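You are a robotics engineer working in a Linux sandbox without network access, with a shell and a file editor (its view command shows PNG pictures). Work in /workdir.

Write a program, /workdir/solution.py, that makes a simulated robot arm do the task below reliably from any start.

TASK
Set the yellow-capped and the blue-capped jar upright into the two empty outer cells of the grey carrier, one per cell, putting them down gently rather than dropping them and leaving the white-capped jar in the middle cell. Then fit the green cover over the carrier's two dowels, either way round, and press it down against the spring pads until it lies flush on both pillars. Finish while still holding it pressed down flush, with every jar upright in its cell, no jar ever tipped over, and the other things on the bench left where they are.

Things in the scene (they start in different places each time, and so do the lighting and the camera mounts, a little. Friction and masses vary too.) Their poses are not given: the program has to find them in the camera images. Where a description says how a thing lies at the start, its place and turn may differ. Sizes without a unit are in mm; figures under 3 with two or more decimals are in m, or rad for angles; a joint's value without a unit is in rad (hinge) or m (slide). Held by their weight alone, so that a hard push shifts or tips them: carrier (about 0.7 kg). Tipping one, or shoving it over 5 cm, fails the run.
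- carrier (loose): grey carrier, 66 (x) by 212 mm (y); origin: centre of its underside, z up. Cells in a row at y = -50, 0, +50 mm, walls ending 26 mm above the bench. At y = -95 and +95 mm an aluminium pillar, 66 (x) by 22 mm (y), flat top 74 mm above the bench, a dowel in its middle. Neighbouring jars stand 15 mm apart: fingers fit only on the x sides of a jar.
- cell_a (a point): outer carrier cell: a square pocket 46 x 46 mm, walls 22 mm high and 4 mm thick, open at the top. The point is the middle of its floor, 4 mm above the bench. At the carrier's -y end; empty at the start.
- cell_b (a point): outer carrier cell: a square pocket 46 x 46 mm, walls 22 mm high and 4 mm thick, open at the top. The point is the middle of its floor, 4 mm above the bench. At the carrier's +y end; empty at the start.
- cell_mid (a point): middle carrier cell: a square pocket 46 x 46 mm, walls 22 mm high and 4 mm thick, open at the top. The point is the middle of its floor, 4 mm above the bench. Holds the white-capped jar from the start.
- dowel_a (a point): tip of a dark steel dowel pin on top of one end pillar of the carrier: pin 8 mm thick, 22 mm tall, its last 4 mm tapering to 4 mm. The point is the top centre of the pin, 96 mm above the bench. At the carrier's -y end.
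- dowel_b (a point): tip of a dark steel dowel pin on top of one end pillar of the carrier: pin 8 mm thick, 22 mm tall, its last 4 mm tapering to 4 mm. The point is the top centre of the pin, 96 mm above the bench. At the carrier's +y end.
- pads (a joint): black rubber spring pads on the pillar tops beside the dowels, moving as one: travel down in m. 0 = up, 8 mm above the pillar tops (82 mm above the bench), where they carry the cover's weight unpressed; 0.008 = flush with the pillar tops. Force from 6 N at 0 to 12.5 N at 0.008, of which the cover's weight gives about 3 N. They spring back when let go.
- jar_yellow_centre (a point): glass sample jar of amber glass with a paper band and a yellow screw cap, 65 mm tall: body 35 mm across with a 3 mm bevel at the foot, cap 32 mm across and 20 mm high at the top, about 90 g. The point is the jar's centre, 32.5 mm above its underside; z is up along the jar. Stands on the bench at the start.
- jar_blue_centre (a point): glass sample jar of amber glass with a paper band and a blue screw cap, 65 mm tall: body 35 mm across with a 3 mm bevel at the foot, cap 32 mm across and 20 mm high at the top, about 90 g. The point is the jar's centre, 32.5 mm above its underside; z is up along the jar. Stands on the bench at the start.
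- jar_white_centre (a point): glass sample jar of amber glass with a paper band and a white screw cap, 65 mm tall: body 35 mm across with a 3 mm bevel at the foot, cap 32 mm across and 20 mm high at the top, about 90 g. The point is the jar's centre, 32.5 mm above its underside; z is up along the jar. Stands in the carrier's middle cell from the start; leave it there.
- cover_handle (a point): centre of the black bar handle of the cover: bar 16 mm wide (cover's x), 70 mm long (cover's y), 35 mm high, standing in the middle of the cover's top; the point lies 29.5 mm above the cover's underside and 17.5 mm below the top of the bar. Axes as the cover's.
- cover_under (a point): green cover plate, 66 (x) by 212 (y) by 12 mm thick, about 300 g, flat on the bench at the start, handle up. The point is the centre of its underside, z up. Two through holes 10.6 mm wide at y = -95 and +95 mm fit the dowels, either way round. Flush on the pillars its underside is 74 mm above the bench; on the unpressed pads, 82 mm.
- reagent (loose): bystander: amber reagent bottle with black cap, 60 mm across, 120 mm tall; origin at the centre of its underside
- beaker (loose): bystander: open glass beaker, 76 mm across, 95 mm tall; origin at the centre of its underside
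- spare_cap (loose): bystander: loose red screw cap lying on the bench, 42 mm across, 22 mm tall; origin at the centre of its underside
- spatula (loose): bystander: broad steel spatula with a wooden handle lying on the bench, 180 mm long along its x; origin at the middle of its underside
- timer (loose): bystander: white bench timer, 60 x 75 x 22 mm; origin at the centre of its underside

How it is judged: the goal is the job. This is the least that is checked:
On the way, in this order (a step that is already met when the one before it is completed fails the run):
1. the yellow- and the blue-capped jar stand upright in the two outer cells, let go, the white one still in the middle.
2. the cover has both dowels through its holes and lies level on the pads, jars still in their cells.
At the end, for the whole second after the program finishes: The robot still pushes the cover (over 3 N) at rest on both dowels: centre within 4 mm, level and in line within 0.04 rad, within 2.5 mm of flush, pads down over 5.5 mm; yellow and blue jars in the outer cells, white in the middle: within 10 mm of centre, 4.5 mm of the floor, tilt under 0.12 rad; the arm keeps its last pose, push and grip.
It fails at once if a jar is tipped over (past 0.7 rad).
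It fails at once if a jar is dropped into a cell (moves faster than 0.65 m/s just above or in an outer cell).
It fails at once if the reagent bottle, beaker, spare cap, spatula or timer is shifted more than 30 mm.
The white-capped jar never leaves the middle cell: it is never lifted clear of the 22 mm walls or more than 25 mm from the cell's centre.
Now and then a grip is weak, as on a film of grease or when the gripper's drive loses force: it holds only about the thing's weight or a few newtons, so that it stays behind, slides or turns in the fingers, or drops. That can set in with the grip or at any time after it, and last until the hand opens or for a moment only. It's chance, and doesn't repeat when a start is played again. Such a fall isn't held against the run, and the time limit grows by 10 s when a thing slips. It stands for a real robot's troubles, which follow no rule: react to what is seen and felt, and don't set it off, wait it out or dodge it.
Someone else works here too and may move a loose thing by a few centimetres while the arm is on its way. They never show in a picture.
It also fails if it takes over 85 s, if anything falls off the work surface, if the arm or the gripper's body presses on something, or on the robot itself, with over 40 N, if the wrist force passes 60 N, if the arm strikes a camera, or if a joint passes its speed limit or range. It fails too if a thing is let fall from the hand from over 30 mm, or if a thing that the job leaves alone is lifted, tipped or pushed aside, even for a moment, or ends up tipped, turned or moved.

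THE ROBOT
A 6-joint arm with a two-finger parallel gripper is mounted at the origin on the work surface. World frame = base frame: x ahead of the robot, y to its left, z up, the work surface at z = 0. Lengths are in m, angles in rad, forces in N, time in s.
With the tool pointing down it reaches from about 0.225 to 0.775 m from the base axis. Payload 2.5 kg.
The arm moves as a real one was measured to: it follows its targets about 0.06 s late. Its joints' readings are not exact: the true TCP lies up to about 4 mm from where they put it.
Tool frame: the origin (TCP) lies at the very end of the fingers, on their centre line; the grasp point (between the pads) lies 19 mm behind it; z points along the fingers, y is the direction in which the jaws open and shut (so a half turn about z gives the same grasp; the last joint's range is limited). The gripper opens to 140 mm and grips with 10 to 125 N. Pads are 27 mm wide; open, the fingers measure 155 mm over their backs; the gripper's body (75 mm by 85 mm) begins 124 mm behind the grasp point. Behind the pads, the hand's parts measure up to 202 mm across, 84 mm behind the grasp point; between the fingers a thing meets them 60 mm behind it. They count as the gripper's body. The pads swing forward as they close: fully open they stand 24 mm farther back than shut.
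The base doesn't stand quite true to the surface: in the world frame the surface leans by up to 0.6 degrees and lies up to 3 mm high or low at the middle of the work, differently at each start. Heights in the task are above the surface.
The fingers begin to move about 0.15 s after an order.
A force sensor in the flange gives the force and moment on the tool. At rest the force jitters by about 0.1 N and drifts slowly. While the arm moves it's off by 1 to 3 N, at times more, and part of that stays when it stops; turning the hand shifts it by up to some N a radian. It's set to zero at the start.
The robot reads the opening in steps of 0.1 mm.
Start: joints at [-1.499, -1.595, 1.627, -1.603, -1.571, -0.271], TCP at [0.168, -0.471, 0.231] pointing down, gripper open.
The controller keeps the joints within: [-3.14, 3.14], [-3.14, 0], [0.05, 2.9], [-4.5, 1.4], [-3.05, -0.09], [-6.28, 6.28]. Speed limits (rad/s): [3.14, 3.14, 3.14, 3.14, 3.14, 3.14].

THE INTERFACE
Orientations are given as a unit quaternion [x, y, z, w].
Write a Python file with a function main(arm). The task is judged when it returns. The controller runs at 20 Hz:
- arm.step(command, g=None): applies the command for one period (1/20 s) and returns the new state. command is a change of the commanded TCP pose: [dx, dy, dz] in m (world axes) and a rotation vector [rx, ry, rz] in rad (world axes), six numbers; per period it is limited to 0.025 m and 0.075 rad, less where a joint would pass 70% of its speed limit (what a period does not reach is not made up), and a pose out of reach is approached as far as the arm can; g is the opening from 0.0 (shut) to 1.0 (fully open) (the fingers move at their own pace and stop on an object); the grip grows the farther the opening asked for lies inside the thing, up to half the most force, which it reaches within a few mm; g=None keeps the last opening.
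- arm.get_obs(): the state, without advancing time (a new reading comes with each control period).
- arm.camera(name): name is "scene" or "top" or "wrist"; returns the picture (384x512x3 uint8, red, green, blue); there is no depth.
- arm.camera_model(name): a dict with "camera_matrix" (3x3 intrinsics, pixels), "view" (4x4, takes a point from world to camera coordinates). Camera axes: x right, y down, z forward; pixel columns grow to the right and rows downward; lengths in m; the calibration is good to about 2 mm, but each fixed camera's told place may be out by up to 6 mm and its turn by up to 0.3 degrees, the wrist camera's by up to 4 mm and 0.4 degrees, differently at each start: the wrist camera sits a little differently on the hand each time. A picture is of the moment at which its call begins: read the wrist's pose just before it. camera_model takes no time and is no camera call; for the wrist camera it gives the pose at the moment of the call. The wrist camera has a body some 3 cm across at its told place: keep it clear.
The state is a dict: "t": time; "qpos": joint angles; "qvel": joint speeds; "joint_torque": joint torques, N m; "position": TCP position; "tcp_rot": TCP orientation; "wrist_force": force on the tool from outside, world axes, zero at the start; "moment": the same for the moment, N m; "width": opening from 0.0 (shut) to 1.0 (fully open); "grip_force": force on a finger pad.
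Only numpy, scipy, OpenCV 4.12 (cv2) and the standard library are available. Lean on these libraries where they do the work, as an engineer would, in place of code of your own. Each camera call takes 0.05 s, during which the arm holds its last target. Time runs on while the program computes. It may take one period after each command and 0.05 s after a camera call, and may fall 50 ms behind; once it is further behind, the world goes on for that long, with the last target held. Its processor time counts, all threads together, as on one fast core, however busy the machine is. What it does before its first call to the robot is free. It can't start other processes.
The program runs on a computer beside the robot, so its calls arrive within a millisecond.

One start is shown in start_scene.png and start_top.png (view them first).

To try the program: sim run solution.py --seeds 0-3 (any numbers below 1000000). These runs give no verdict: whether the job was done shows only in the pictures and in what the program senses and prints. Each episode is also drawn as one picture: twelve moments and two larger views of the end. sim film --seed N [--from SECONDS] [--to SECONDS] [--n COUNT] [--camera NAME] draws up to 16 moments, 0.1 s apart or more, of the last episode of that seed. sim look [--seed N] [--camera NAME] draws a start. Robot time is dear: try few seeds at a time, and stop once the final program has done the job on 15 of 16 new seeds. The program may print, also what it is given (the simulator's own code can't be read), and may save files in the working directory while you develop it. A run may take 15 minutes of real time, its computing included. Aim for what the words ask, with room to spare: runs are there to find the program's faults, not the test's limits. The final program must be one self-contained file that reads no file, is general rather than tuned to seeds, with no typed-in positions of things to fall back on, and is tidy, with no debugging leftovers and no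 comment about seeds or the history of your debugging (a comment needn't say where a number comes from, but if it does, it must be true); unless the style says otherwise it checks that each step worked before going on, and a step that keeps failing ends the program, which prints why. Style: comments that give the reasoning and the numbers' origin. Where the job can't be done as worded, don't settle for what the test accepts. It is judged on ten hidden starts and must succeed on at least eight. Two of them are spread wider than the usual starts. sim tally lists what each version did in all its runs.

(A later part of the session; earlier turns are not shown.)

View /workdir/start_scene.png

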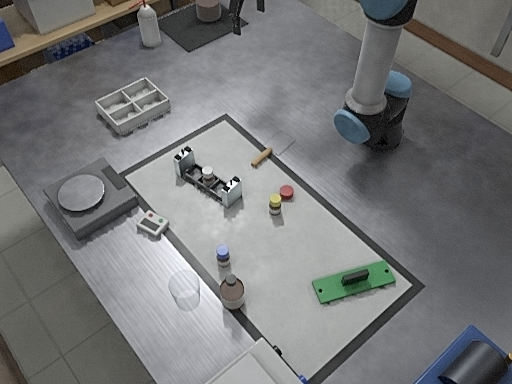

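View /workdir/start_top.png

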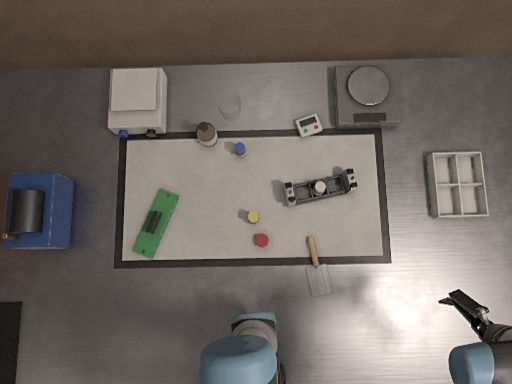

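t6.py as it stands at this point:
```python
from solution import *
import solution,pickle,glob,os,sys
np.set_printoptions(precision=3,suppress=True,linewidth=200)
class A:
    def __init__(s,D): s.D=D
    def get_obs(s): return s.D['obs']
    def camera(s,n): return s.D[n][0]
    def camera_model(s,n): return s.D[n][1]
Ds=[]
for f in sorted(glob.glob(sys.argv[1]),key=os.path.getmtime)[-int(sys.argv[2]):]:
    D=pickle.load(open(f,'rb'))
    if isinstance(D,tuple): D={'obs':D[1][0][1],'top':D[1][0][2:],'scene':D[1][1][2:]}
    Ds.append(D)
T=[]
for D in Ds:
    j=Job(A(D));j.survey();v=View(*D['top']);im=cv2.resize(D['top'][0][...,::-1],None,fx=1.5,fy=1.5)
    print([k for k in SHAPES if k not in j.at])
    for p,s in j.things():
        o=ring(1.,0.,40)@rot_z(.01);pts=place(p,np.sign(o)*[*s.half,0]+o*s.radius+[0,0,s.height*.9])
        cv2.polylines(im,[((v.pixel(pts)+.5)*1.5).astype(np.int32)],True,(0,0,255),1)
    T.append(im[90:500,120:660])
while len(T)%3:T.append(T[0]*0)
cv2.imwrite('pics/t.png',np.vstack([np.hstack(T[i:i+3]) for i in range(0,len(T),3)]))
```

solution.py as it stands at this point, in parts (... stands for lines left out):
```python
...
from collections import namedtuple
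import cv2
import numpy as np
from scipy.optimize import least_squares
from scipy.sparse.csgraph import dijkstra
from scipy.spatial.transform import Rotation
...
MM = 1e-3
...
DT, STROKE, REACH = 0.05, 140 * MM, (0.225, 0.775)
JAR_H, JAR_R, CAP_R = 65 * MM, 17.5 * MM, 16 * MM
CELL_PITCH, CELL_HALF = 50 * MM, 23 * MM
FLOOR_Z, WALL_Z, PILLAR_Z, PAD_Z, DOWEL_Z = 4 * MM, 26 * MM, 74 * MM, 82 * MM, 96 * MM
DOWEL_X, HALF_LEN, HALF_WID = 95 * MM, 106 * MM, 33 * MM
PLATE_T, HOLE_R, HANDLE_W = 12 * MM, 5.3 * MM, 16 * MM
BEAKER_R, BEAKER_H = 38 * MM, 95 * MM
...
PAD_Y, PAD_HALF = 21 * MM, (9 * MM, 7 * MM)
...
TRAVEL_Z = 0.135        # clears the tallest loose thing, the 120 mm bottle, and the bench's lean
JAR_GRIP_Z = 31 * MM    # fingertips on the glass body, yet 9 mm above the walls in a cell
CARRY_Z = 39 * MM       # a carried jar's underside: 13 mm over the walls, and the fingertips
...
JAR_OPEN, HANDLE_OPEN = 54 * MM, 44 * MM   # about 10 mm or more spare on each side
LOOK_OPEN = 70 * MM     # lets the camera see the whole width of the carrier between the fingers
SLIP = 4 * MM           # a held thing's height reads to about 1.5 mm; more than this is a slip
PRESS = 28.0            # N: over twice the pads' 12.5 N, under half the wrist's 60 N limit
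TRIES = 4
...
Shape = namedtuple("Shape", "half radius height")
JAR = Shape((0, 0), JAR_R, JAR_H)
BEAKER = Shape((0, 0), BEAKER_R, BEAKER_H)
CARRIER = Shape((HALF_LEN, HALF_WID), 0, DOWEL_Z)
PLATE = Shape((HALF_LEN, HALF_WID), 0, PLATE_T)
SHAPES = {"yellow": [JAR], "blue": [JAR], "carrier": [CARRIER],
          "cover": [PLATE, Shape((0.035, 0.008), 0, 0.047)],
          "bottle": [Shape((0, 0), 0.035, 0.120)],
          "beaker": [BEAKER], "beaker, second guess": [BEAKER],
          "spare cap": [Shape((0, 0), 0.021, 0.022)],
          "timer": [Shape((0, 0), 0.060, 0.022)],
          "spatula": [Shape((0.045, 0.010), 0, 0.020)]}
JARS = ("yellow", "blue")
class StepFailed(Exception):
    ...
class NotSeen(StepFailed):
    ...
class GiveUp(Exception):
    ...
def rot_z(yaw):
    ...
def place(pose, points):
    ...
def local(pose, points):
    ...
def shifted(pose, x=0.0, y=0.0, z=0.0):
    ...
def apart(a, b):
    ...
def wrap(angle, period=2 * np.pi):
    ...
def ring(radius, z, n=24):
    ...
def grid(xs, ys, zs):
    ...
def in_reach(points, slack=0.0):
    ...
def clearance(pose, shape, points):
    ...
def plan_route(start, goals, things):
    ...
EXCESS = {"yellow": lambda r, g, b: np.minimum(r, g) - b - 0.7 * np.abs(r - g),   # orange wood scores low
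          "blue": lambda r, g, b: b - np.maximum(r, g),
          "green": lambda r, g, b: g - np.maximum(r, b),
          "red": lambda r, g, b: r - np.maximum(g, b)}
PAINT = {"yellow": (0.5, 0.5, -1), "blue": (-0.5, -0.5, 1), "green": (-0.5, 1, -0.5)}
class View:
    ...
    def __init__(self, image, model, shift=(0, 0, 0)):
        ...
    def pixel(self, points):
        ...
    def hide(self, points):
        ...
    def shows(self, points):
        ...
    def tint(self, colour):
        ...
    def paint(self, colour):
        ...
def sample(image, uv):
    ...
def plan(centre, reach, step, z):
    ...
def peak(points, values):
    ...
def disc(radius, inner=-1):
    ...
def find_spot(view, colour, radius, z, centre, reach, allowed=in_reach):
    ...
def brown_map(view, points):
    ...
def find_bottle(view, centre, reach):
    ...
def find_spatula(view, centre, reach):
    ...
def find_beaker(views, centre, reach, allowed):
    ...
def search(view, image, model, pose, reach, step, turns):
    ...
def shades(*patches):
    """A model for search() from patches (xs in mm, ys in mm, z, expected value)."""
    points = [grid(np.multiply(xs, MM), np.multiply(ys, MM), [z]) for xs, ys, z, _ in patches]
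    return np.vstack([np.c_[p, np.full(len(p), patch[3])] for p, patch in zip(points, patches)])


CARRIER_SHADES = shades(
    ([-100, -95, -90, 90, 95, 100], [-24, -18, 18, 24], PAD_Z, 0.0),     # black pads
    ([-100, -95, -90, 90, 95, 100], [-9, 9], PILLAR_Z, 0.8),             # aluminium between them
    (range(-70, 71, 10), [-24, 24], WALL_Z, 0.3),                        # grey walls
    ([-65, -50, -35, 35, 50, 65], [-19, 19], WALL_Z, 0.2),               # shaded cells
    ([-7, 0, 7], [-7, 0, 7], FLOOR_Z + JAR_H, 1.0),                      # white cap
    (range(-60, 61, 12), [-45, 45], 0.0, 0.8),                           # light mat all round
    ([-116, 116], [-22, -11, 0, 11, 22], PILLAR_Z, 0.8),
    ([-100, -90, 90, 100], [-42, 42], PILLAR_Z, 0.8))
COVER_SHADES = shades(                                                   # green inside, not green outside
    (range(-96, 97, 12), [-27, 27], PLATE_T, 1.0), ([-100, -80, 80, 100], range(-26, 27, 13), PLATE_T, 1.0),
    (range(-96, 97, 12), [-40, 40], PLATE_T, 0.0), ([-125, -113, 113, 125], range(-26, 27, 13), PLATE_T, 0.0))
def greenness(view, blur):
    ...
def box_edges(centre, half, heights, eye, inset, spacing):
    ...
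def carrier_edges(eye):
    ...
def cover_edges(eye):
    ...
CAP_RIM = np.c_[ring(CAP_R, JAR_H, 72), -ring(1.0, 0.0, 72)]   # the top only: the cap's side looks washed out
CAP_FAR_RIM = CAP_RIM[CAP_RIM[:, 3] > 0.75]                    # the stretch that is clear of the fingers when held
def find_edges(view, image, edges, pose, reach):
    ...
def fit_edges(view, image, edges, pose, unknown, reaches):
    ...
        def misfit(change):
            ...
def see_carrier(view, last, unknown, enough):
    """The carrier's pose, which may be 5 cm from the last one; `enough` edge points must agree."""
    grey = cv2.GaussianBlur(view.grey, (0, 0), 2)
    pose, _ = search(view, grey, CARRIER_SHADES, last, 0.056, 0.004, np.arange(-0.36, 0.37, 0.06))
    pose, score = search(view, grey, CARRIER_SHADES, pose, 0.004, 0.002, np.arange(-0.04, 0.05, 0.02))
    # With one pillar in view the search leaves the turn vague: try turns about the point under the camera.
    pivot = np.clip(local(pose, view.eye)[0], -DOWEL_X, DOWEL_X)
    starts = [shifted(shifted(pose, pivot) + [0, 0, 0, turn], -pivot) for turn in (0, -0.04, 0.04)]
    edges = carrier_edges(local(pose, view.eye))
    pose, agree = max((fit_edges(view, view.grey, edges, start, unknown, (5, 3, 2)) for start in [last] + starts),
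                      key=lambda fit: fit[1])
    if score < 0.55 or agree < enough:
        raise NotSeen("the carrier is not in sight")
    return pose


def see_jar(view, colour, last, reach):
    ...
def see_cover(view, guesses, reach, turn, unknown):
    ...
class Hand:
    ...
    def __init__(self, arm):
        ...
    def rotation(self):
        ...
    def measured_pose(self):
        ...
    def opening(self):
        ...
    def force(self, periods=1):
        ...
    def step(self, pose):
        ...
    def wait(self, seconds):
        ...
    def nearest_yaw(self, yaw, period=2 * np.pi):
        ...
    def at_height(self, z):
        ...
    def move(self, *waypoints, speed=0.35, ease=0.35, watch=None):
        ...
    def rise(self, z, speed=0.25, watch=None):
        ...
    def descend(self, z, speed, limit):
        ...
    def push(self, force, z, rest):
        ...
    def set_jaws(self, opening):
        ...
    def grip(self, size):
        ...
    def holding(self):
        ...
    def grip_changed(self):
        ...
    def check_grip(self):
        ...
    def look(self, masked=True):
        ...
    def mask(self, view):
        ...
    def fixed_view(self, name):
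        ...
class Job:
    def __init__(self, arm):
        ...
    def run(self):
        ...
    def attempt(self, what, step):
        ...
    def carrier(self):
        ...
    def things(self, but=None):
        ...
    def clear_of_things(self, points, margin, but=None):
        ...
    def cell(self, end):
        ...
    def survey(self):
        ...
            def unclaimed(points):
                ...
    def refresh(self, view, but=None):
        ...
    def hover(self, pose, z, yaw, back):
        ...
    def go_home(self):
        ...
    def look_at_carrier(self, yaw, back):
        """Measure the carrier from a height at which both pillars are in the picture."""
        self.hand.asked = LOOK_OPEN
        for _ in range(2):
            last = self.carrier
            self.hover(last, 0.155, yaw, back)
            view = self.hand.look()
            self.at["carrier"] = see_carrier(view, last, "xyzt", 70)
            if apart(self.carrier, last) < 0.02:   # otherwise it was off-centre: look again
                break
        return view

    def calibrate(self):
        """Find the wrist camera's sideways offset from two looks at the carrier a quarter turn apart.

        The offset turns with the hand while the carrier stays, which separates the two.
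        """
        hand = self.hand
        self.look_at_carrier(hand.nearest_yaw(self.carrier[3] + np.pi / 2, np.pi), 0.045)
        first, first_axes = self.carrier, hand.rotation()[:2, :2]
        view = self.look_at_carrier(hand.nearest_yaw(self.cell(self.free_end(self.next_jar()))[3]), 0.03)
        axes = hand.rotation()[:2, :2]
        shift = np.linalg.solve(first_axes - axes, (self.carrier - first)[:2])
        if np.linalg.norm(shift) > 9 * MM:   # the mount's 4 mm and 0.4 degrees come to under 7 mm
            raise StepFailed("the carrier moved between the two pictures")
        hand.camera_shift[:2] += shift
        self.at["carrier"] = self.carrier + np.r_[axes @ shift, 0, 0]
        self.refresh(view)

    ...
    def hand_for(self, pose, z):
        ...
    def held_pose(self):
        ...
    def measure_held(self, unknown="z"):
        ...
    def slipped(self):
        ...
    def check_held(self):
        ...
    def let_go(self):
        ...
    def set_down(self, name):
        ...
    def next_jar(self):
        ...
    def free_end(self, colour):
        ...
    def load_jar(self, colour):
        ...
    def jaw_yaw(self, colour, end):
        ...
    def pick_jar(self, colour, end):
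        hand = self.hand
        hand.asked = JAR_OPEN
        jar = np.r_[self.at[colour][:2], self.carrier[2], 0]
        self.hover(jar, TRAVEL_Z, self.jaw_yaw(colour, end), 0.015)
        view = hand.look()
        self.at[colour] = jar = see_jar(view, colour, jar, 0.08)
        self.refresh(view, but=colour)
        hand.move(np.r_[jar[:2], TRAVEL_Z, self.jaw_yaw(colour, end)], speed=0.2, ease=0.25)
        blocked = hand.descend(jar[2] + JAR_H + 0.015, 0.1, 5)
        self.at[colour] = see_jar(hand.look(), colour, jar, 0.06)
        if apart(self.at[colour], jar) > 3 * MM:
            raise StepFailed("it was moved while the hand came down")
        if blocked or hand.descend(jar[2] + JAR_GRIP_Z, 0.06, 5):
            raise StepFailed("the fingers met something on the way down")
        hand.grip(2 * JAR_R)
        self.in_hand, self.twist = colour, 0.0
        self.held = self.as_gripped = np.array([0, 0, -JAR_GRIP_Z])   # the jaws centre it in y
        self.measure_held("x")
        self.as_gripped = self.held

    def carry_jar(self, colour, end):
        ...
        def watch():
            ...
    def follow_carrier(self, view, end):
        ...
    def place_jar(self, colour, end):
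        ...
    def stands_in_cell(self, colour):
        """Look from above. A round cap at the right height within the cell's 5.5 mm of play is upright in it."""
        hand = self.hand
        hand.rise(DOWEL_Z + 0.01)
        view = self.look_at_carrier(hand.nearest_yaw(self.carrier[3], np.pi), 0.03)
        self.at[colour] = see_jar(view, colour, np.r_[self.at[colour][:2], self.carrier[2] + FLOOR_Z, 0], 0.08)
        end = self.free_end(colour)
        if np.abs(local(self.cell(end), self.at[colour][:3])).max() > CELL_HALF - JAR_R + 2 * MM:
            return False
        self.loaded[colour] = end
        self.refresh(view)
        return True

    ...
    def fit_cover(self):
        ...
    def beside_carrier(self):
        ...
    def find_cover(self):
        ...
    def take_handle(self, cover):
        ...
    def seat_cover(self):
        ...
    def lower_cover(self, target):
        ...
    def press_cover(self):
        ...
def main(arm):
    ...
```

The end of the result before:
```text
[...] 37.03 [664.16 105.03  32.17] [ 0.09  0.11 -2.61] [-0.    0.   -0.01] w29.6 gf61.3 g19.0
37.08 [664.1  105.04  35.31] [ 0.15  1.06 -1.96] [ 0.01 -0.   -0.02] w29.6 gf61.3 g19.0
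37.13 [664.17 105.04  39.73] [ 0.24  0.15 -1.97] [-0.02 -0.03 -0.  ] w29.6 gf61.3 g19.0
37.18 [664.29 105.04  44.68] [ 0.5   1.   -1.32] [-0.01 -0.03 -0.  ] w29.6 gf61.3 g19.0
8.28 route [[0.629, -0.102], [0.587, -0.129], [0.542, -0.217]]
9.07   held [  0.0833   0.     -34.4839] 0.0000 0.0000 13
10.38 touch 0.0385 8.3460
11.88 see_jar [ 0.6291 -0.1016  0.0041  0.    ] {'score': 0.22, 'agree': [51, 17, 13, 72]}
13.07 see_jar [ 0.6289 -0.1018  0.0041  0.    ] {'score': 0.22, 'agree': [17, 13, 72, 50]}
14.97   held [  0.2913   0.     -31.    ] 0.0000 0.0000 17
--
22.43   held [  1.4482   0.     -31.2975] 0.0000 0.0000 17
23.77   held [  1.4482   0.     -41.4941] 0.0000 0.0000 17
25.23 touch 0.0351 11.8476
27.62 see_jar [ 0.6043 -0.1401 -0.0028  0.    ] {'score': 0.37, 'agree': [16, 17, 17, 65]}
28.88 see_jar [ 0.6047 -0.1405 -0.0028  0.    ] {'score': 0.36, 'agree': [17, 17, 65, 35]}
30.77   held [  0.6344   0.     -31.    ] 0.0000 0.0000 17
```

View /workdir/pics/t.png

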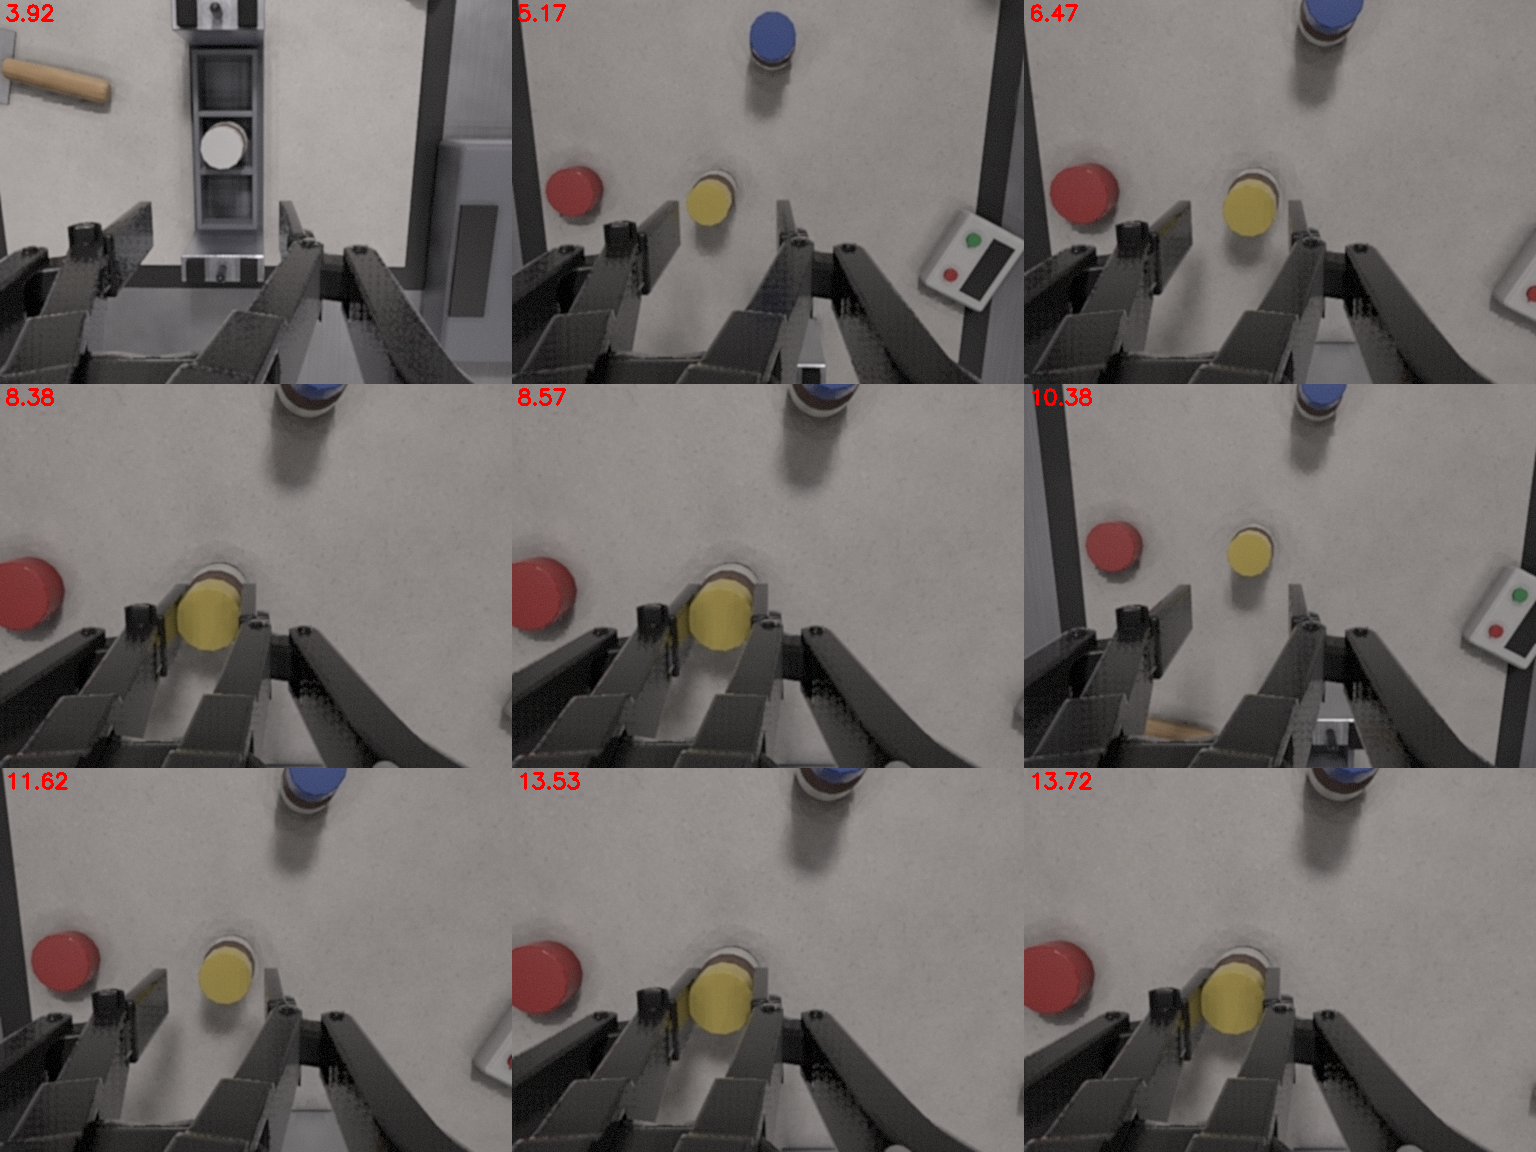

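```bash
cd /workdir; cat > t8.py <<'E'
from solution import *
import pickle,sys
np.set_printoptions(precision=4,suppress=True,linewidth=200)
obs,pics=pickle.load(open('d/r_0071531.pkl','rb'));T=[]
for n,o,im,m in pics[2:4]:
    h=Hand.__new__(Hand);h.obs=o;v=h.mask(View(im,m))
    c=see_carrier(v,np.array([.563,-.263,0,1.57]),'xyzt',30);print(c,m['camera_matrix'][0],h.rotation().T@(v.eye-o['position']),(m['view'][:3,:3]@h.rotation()).round(3))
    I=cv2.resize(im[...,::-1],None,fx=3,fy=3,interpolation=2)
    for u in v.pixel(place(c,carrier_edges(local(c,v.eye))[:,:3])): cv2.circle(I,tuple(((u+.5)*3).astype(int).tolist()),1,(0,0,255),-1)
    T.append(I[:900])
cv2.imwrite('pics/t.png',np.vstack(T))
import glob
for f in glob.glob('d/r_*.pkl'):
    n,o,im,m=pickle.load(open(f,'rb'))[1][3];h.obs=o;v=View(im,m);print(m['camera_matrix'][0],h.rotation().T@(v.eye-o['position']),(m['view'][:3,:3]@h.rotation())[2], [l.split('[')[-1] for l in open(f[:-3]+'txt') if 'shift' in l])
E
python3 t8.py
```

View /workdir/pics/t.png

```text
[ 0.5752 -0.2584 -0.0008  1.5768] [408.1899   0.     256.2527] [ 0.0656  0.019  -0.2234] [[-0.001  1.    -0.001]
 [-0.981 -0.001 -0.196]
 [-0.196  0.001  0.981]]
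[ 0.5671 -0.2586 -0.0024  1.5791] [408.1899   0.     256.2527] [ 0.0656  0.019  -0.2234] [[-0.001  1.    -0.001]
 [-0.981 -0.001 -0.196]
 [-0.196  0.001  0.981]]
[408.1899   0.     256.2527] [ 0.0656  0.019  -0.2234] [-0.196   0.0007  0.9806] [' 0.0002 -0.0006  0.    ]\n']
[408.1899   0.     256.2527] [ 0.0656  0.019  -0.2234] [-0.196   0.0007  0.9806] ['0.0024 0.0003]\n']
[408.1899   0.     256.2527] [ 0.0656  0.019  -0.2234] [-0.196   0.0007  0.9806] [' 0.0012 -0.0005  0.    ]\n']
[408.1899   0.     256.2527] [ 0.0656  0.019  -0.2234] [-0.1961  0.0007  0.9806] ['-0.0078 -0.0001  0.    ]\n']
[408.1899   0.     256.2527] [ 0.0656  0.019  -0.2234] [-0.196   0.0007  0.9806] ['-0.0019 -0.0007  0.    ]\n']
[408.1899   0.     256.2527] [ 0.0656  0.019  -0.2234] [-0.196   0.0007  0.9806] ['0.0031 0.0016 0.    ]\n']
[408.1899   0.     256.2527] [ 0.0656  0.019  -0.2234] [-0.1961  0.0007  0.9806] ['-0.0013 -0.0029  0.    ]\n']
[408.1899   0.     256.2527] [ 0.0656  0.019  -0.2234] [-0.196   0.0007  0.9806] ['-0.0001  0.0009  0.    ]\n']
[408.1899   0.     256.2527] [ 0.0656  0.019  -0.2234] [-0.196   0.0007  0.9806] ['-0.0012 -0.0016  0.    ]\n']
[408.1899   0.     256.2527] [ 0.0656  0.019  -0.2234] [-0.196   0.0007  0.9806] ['0.0019 0.0035 0.    ]\n']
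[408.1899   0.     256.2527] [ 0.0656  0.019  -0.2234] [-0.196   0.0007  0.9806] [' 0.0024 -0.0006  0.    ]\n']
[408.1899   0.     256.2527] [ 0.0656  0.019  -0.2234] [-0.196   0.0007  0.9806] ['-0.0036 -0.0007  0.    ]\n']
[408.1899   0.     256.2527] [ 0.0656  0.019  -0.2234] [-0.196   0.0007  0.9806] [' 0.0005 -0.0003  0.    ]\n']
[408.1899   0.     256.2527] [ 0.0656  0.019  -0.2234] [-0.1961  0.0007  0.9806] ['0.0007 0.0014 0.    ]\n']
[408.1899   0.     256.2527] [ 0.0656  0.019  -0.2234] [-0.196   0.0007  0.9806] ['0.0018 0.0032]\n']
[408.1899   0.     256.2527] [ 0.0656  0.019  -0.2234] [-0.196   0.0007  0.9806] ['-0.0007  0.0007  0.    ]\n']
[408.1899   0.     256.2527] [ 0.0656  0.019  -0.2234] [-0.196   0.0007  0.9806] ['0.001  0.0034 0.    ]\n']
[408.1899   0.     256.2527] [ 0.0656  0.019  -0.2234] [-0.196   0.0007  0.9806] ['0.0003 0.0007 0.    ]\n']
```

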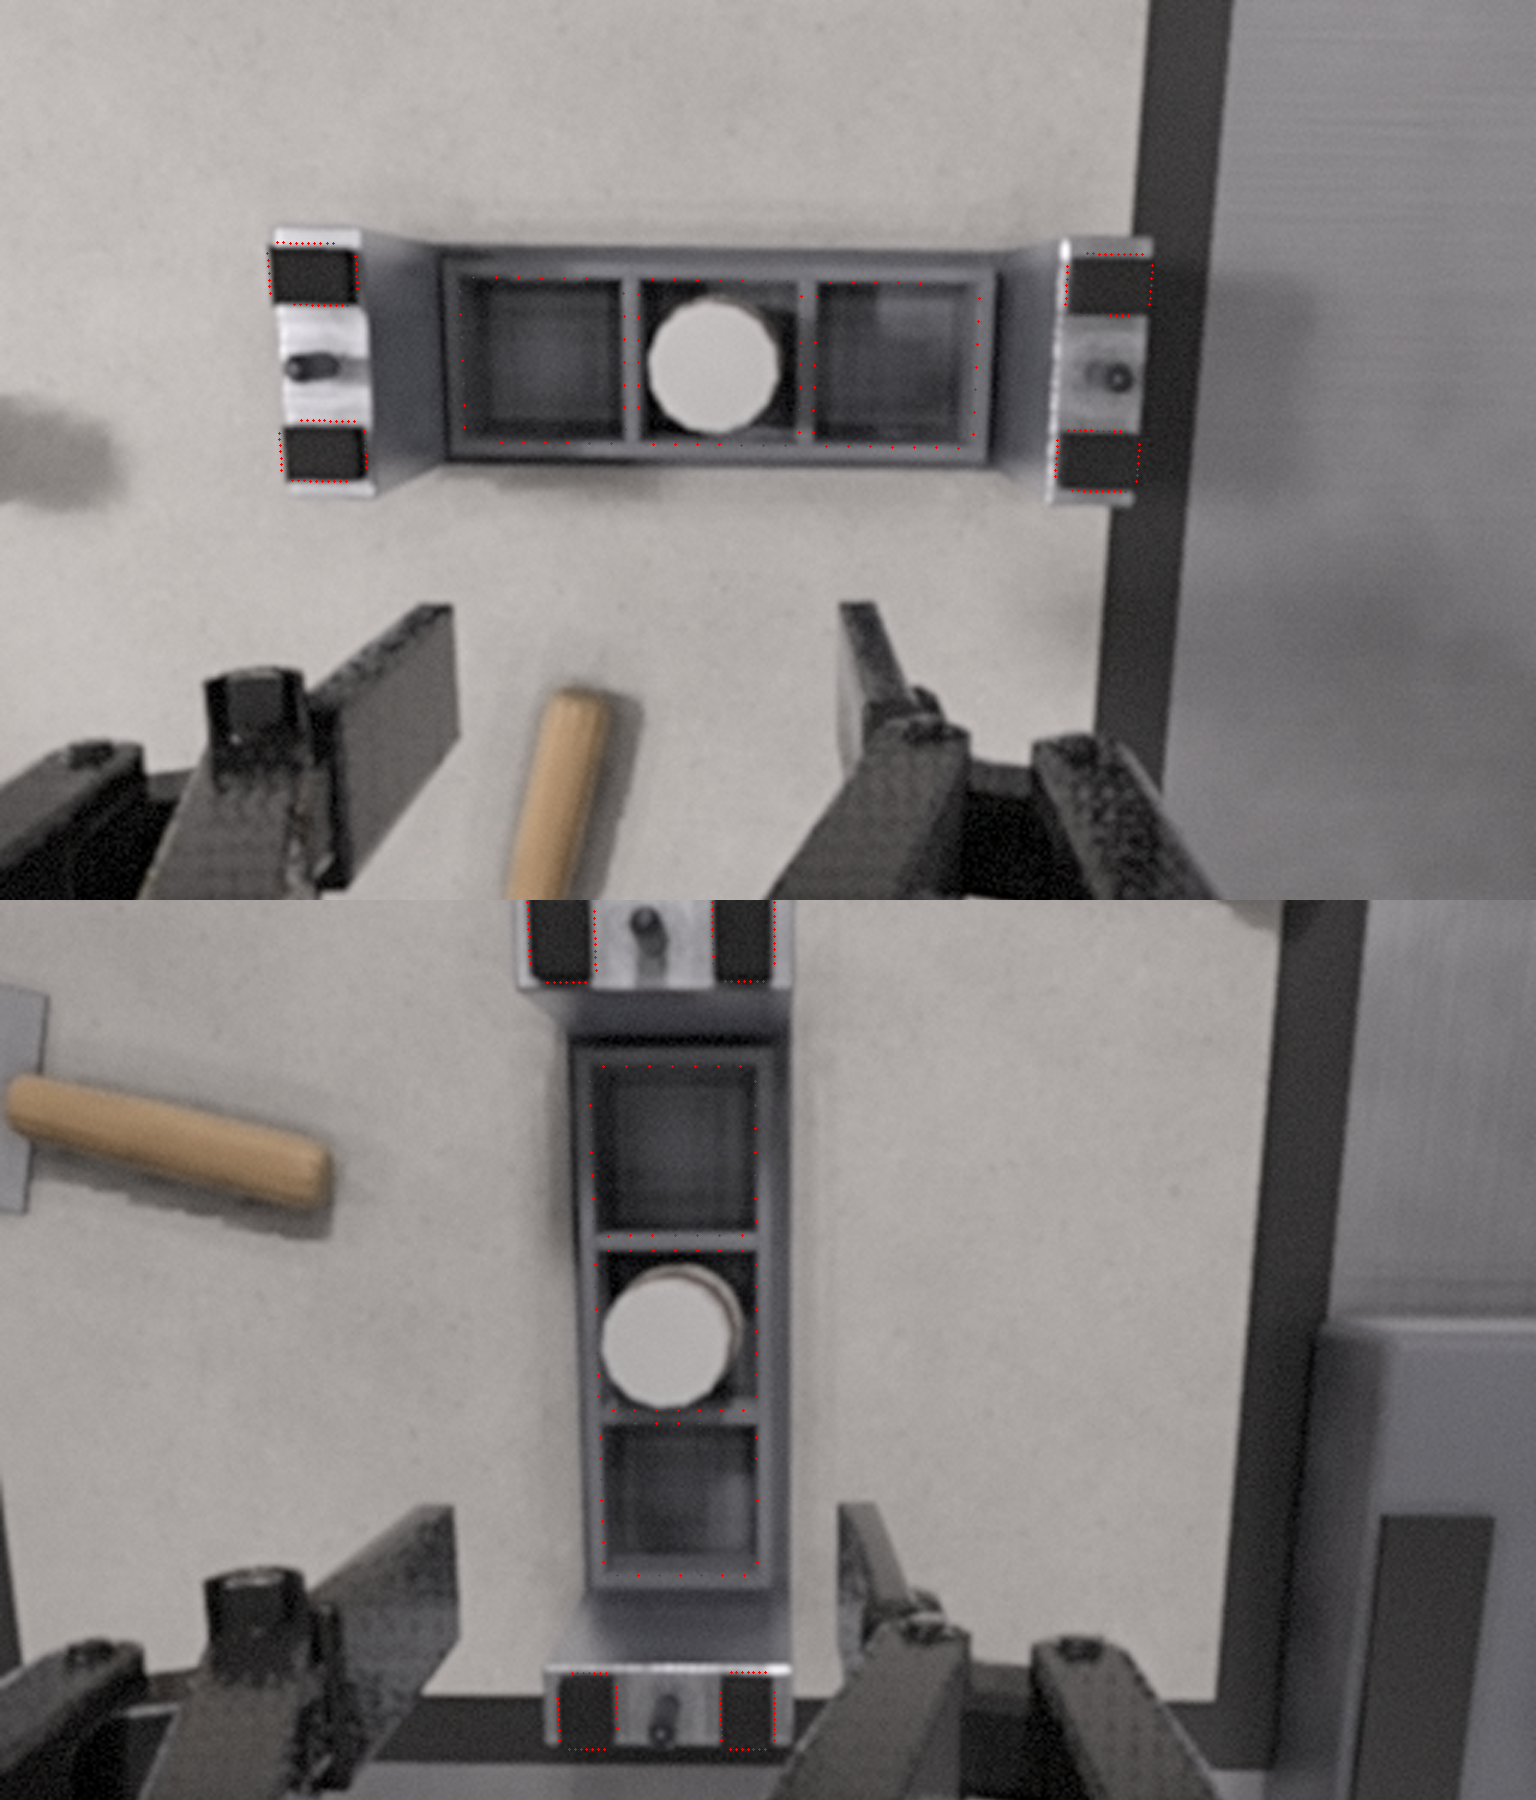

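```bash
cd /workdir; python3 - <<'E'
s=open('solution.py').read()
s=s.replace('''    # With one pillar in view the search leaves the turn vague: try turns about the point under the camera.
''','''    # The search leaves the turn vague when only one pillar is in view, and a dark background at an
    # end pulls it lengthwise. So fit from several starts, turned about the point under the camera.
''').replace('''    starts = [shifted(shifted(pose, pivot) + [0, 0, 0, turn], -pivot) for turn in (0, -0.04, 0.04)]
''','''    starts = [shifted(shifted(pose, pivot) + [0, 0, 0, turn], along - pivot)
              for turn in (0, -0.04, 0.04) for along in (0, -0.006, 0.006)]
''')
s=s.replace("    ([-116, 116], [-22, -11, 0, 11, 22], PILLAR_Z, 0.8),\n","    ([-116, 116], [-21, 21], PILLAR_Z, 0.8),\n")
s=s.replace('self.measure_held("x")','self.measure_held("xy")').replace("   # the jaws centre it in y","")
s=s.replace('''self.hover(last, 0.155, yaw, back)''','''self.hover(last, 0.165, yaw, back)''').replace('"xyzt", 70)','"xyzt", 115)').replace('[3]), 0.03)','[3]), 0.022)').replace('np.pi), 0.03)','np.pi), 0.022)')
open('solution.py','w').write(s)
E
cat > t9.py <<'E'
from solution import *
import solution,pickle,glob,re,time
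np.set_printoptions(precision=1,suppress=True,linewidth=200)
rng=np.random.default_rng(0);last=[]
fe=solution.fit_edges
def f2(*a):
    r=fe(*a);last.append(r[1]);return r
solution.fit_edges=f2
se=solution.search;sc=[]
def s2(*a):
    r=se(*a);sc.append(r[1]);return r
solution.search=s2
R={'full':[],'jar':[],'cover':[]}
for f in sorted(glob.glob('d/r_*.pkl')):
    L=open(f[:-3]+'txt').read().split('\n')
    C=[(float(l.split()[0]),np.array(l.split('[')[1].split(']')[0].split(),float)) for l in L if ' see_carrier [' in l]
    if len(C)<5: continue
    shift=[np.array(l.split('[')[1][:-1].split(),float) for l in L if 'shift' in l][0];truth=C[4][1]
    obs,pics=pickle.load(open(f,'rb'))
    for t,c in C:
        n,o,im,m=min(pics,key=lambda p:abs(p[1]['t']-t));h=Hand.__new__(Hand);h.obs=o;p=h.measured_pose()
        v=h.mask(View(im,m,h.rotation()@shift));w=o['width']*140
        k='full' if w>45 else 'jar' if w>22 else 'cover'
        if k=='jar': v.hide(place(p,np.vstack([ring(.0195,-.031),ring(.0195,.034)])))
        if k=='cover': v.hide(place(p,grid([-.109,.109],[-.036,.036],[-.013,0])))
        for rep in range(2):
            pr=truth+np.r_[rng.uniform(-.035,.035,2),0,rng.uniform(-.2,.2)]
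            if k=='full': pr[2]=0
            last.clear();t0=time.process_time()
            try: q=see_carrier(v,pr,'xyzt' if k=='full' else 'xyt',0)
            except NotSeen: print('NS',f,t,k,sc[-1]);continue
            e=max(apart(shifted(q,x),shifted(truth,x)) for x in ((-.095,.095) if k!='jar' else [np.sign(local(truth,p[:3])[0])*.05]))*1e3
            R[k].append((e,max(last),sc[-1],time.process_time()-t0))
            if e>2: print(f,t,k,round(e,1),last)
for k,r in R.items(): r=np.array(r);print(k,len(r),'err',np.percentile(r[:,0],[50,90,100]),'agree',np.percentile(r[:,1],[0,5,50]),'score',r[:,2].min().round(2),r[:,3].mean())
E
OMP_NUM_THREADS=1 python3 t9.py; python3 t8.py | head -1;  python3 t6.py 'd/s_*' 12 | sort | uniq -c
```

```text
d/r_0062690.pkl 12.01 jar 4.3 [11, 41, 50, 26, 42, 49, 26, 43, 39, 24]
d/r_0062690.pkl 12.01 jar 2.6 [29, 62, 40, 42, 67, 50, 45, 63, 59, 24]
d/r_0062690.pkl 35.61 jar 9.5 [10, 24, 28, 30, 17, 25, 26, 24, 26, 30]
d/r_0072030.pkl 24.88 jar 44.4 [16, 20, 21, 16, 21, 22, 21, 20, 18, 14]
d/r_0072030.pkl 26.13 jar 2.1 [10, 60, 58, 41, 57, 52, 37, 55, 48, 32]
d/r_0072030.pkl 26.13 jar 2.8 [19, 65, 65, 41, 57, 54, 38, 55, 48, 31]
d/r_0072125.pkl 11.69 jar 12.6 [18, 7, 8, 8, 9, 14, 10, 9, 15, 8]
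d/r_0072125.pkl 11.69 jar 26.2 [12, 6, 6, 7, 4, 12, 7, 9, 6, 9]
d/r_0072125.pkl 28.54 jar 4.4 [13, 40, 35, 29, 38, 36, 33, 37, 34, 46]
d/r_0072125.pkl 28.54 jar 4.1 [41, 49, 42, 22, 39, 36, 29, 46, 29, 24]
d/r_0075106.pkl 12.27 jar 2.8 [7, 63, 38, 65, 66, 28, 53, 60, 32, 48]
d/r_0075106.pkl 12.27 jar 2.8 [0, 63, 36, 57, 67, 33, 49, 59, 33, 43]
d/r_0075106.pkl 46.52 cover 2.0 [28, 124, 68, 60, 124, 114, 62, 125, 69, 62]
d/r_0075527.pkl 11.88 jar 7.9 [18, 40, 21, 25, 41, 29, 43, 29, 29, 24]
full 120 err [0.2 0.8 1. ] agree [138. 145. 177.] score 0.82 0.09048148385833343
jar 120 err [ 0.7  2.2 44.4] agree [12.  45.9 72.5] score 0.56 0.07844114421666666
cover 26 err [1.2 2.  2. ] agree [101.  101.2 125. ] score 0.69 0.07768282646153826
[ 0.5752 -0.2584 -0.0006  1.5764] [408.1899   0.     256.2527] [ 0.0656  0.019  -0.2234] [[-0.001  1.    -0.001]
     10 ['beaker, second guess']
      2 []
```

```bash
cd /workdir; sed 's/pr=truth+np.r_.*/pr=truth+np.r_[rng.uniform(-.001,.001,2),0,0]/; s/range(2)/range(1)/; s/if e>2:/if e>1.8 or max(last)<55:/' t9.py > t10.py; OMP_NUM_THREADS=1 python3 t10.py; cat > t11.py <<'E'
from solution import *
import pickle,glob
np.set_printoptions(precision=1,suppress=True,linewidth=200)
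T=[]
for f in sorted(glob.glob('d/r_*.pkl')):
    L=open(f[:-3]+'txt').read().split('\n'); P=[float(l.split()[0]) for l in L if 'push 12' in l]
    if not P: continue
    obs,pics=pickle.load(open(f,'rb'));F=np.array([o['wrist_force'] for o in obs if P[-1]-1.1<o['t']<=P[-1]])
    print(f,np.abs(F-F[:4].mean(0)).max(0))
    n,o,im,m=pics[-2];T.append(cv2.resize(im[10:110,170:280,::-1],None,fx=3,fy=3,interpolation=2))
while len(T)%5:T.append(T[0]*0)
cv2.imwrite('pics/t.png',np.vstack([np.hstack(T[i:i+5]) for i in range(0,len(T),5)]))
E
python3 t11.py
```

View /workdir/pics/t.png

```text
d/r_0058945.pkl 38.83 jar 1.1 [54, 48, 32, 52, 49, 31, 54, 48, 26, 53]
d/r_0062690.pkl 49.26 cover 1.9 [107, 107, 64, 107, 107, 64, 108, 107, 62, 107]
d/r_0067510.pkl 11.53 jar 0.6 [43, 43, 34, 28, 44, 33, 32, 43, 31, 31]
d/r_0072030.pkl 24.88 jar 1.8 [55, 55, 33, 27, 55, 35, 48, 39, 29, 26]
d/r_0072030.pkl 26.13 jar 2.1 [61, 60, 60, 42, 57, 52, 37, 55, 48, 31]
NS d/r_0072125.pkl 11.69 jar 0.5414313673973083
d/r_0072125.pkl 12.94 jar 0.5 [54, 47, 18, 39, 29, 19, 35, 54, 37, 40]
d/r_0075106.pkl 12.27 jar 2.8 [58, 65, 35, 65, 67, 30, 50, 59, 28, 64]
d/r_0075106.pkl 46.52 cover 2.0 [123, 125, 125, 62, 123, 124, 61, 125, 125, 62]
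full 60 err [0.2 0.8 1. ] agree [138.  146.8 177. ] score 0.82 0.0857798914333333
jar 59 err [0.7 1.6 2.8] agree [44.  54.9 74. ] score 0.67 0.07392180108474566
cover 13 err [1.2 1.9 2. ] agree [101.  102.2 125. ] score 0.7 0.07539404984615364
d/r_0058945.pkl [1.1 0.9 0.6]
d/r_0059653.pkl [1.1 1.1 0.5]
d/r_0062690.pkl [2.6 1.2 1.1]
d/r_0064475.pkl [0.8 0.8 1.1]
d/r_0067310.pkl [0.7 0.8 1. ]
d/r_0067469.pkl [1.  0.6 1.1]
d/r_0067510.pkl [1.  0.9 1.3]
d/r_0068789.pkl [1.7 1.3 0.9]
d/r_0071495.pkl [1.1 0.8 0.5]
d/r_0072125.pkl [1.2 0.6 0.5]
d/r_0075106.pkl [1.5 1.3 1. ]
d/r_0075527.pkl [0.6 1.  0.9]
d/r_0076556.pkl [1.1 0.7 1.3]
```

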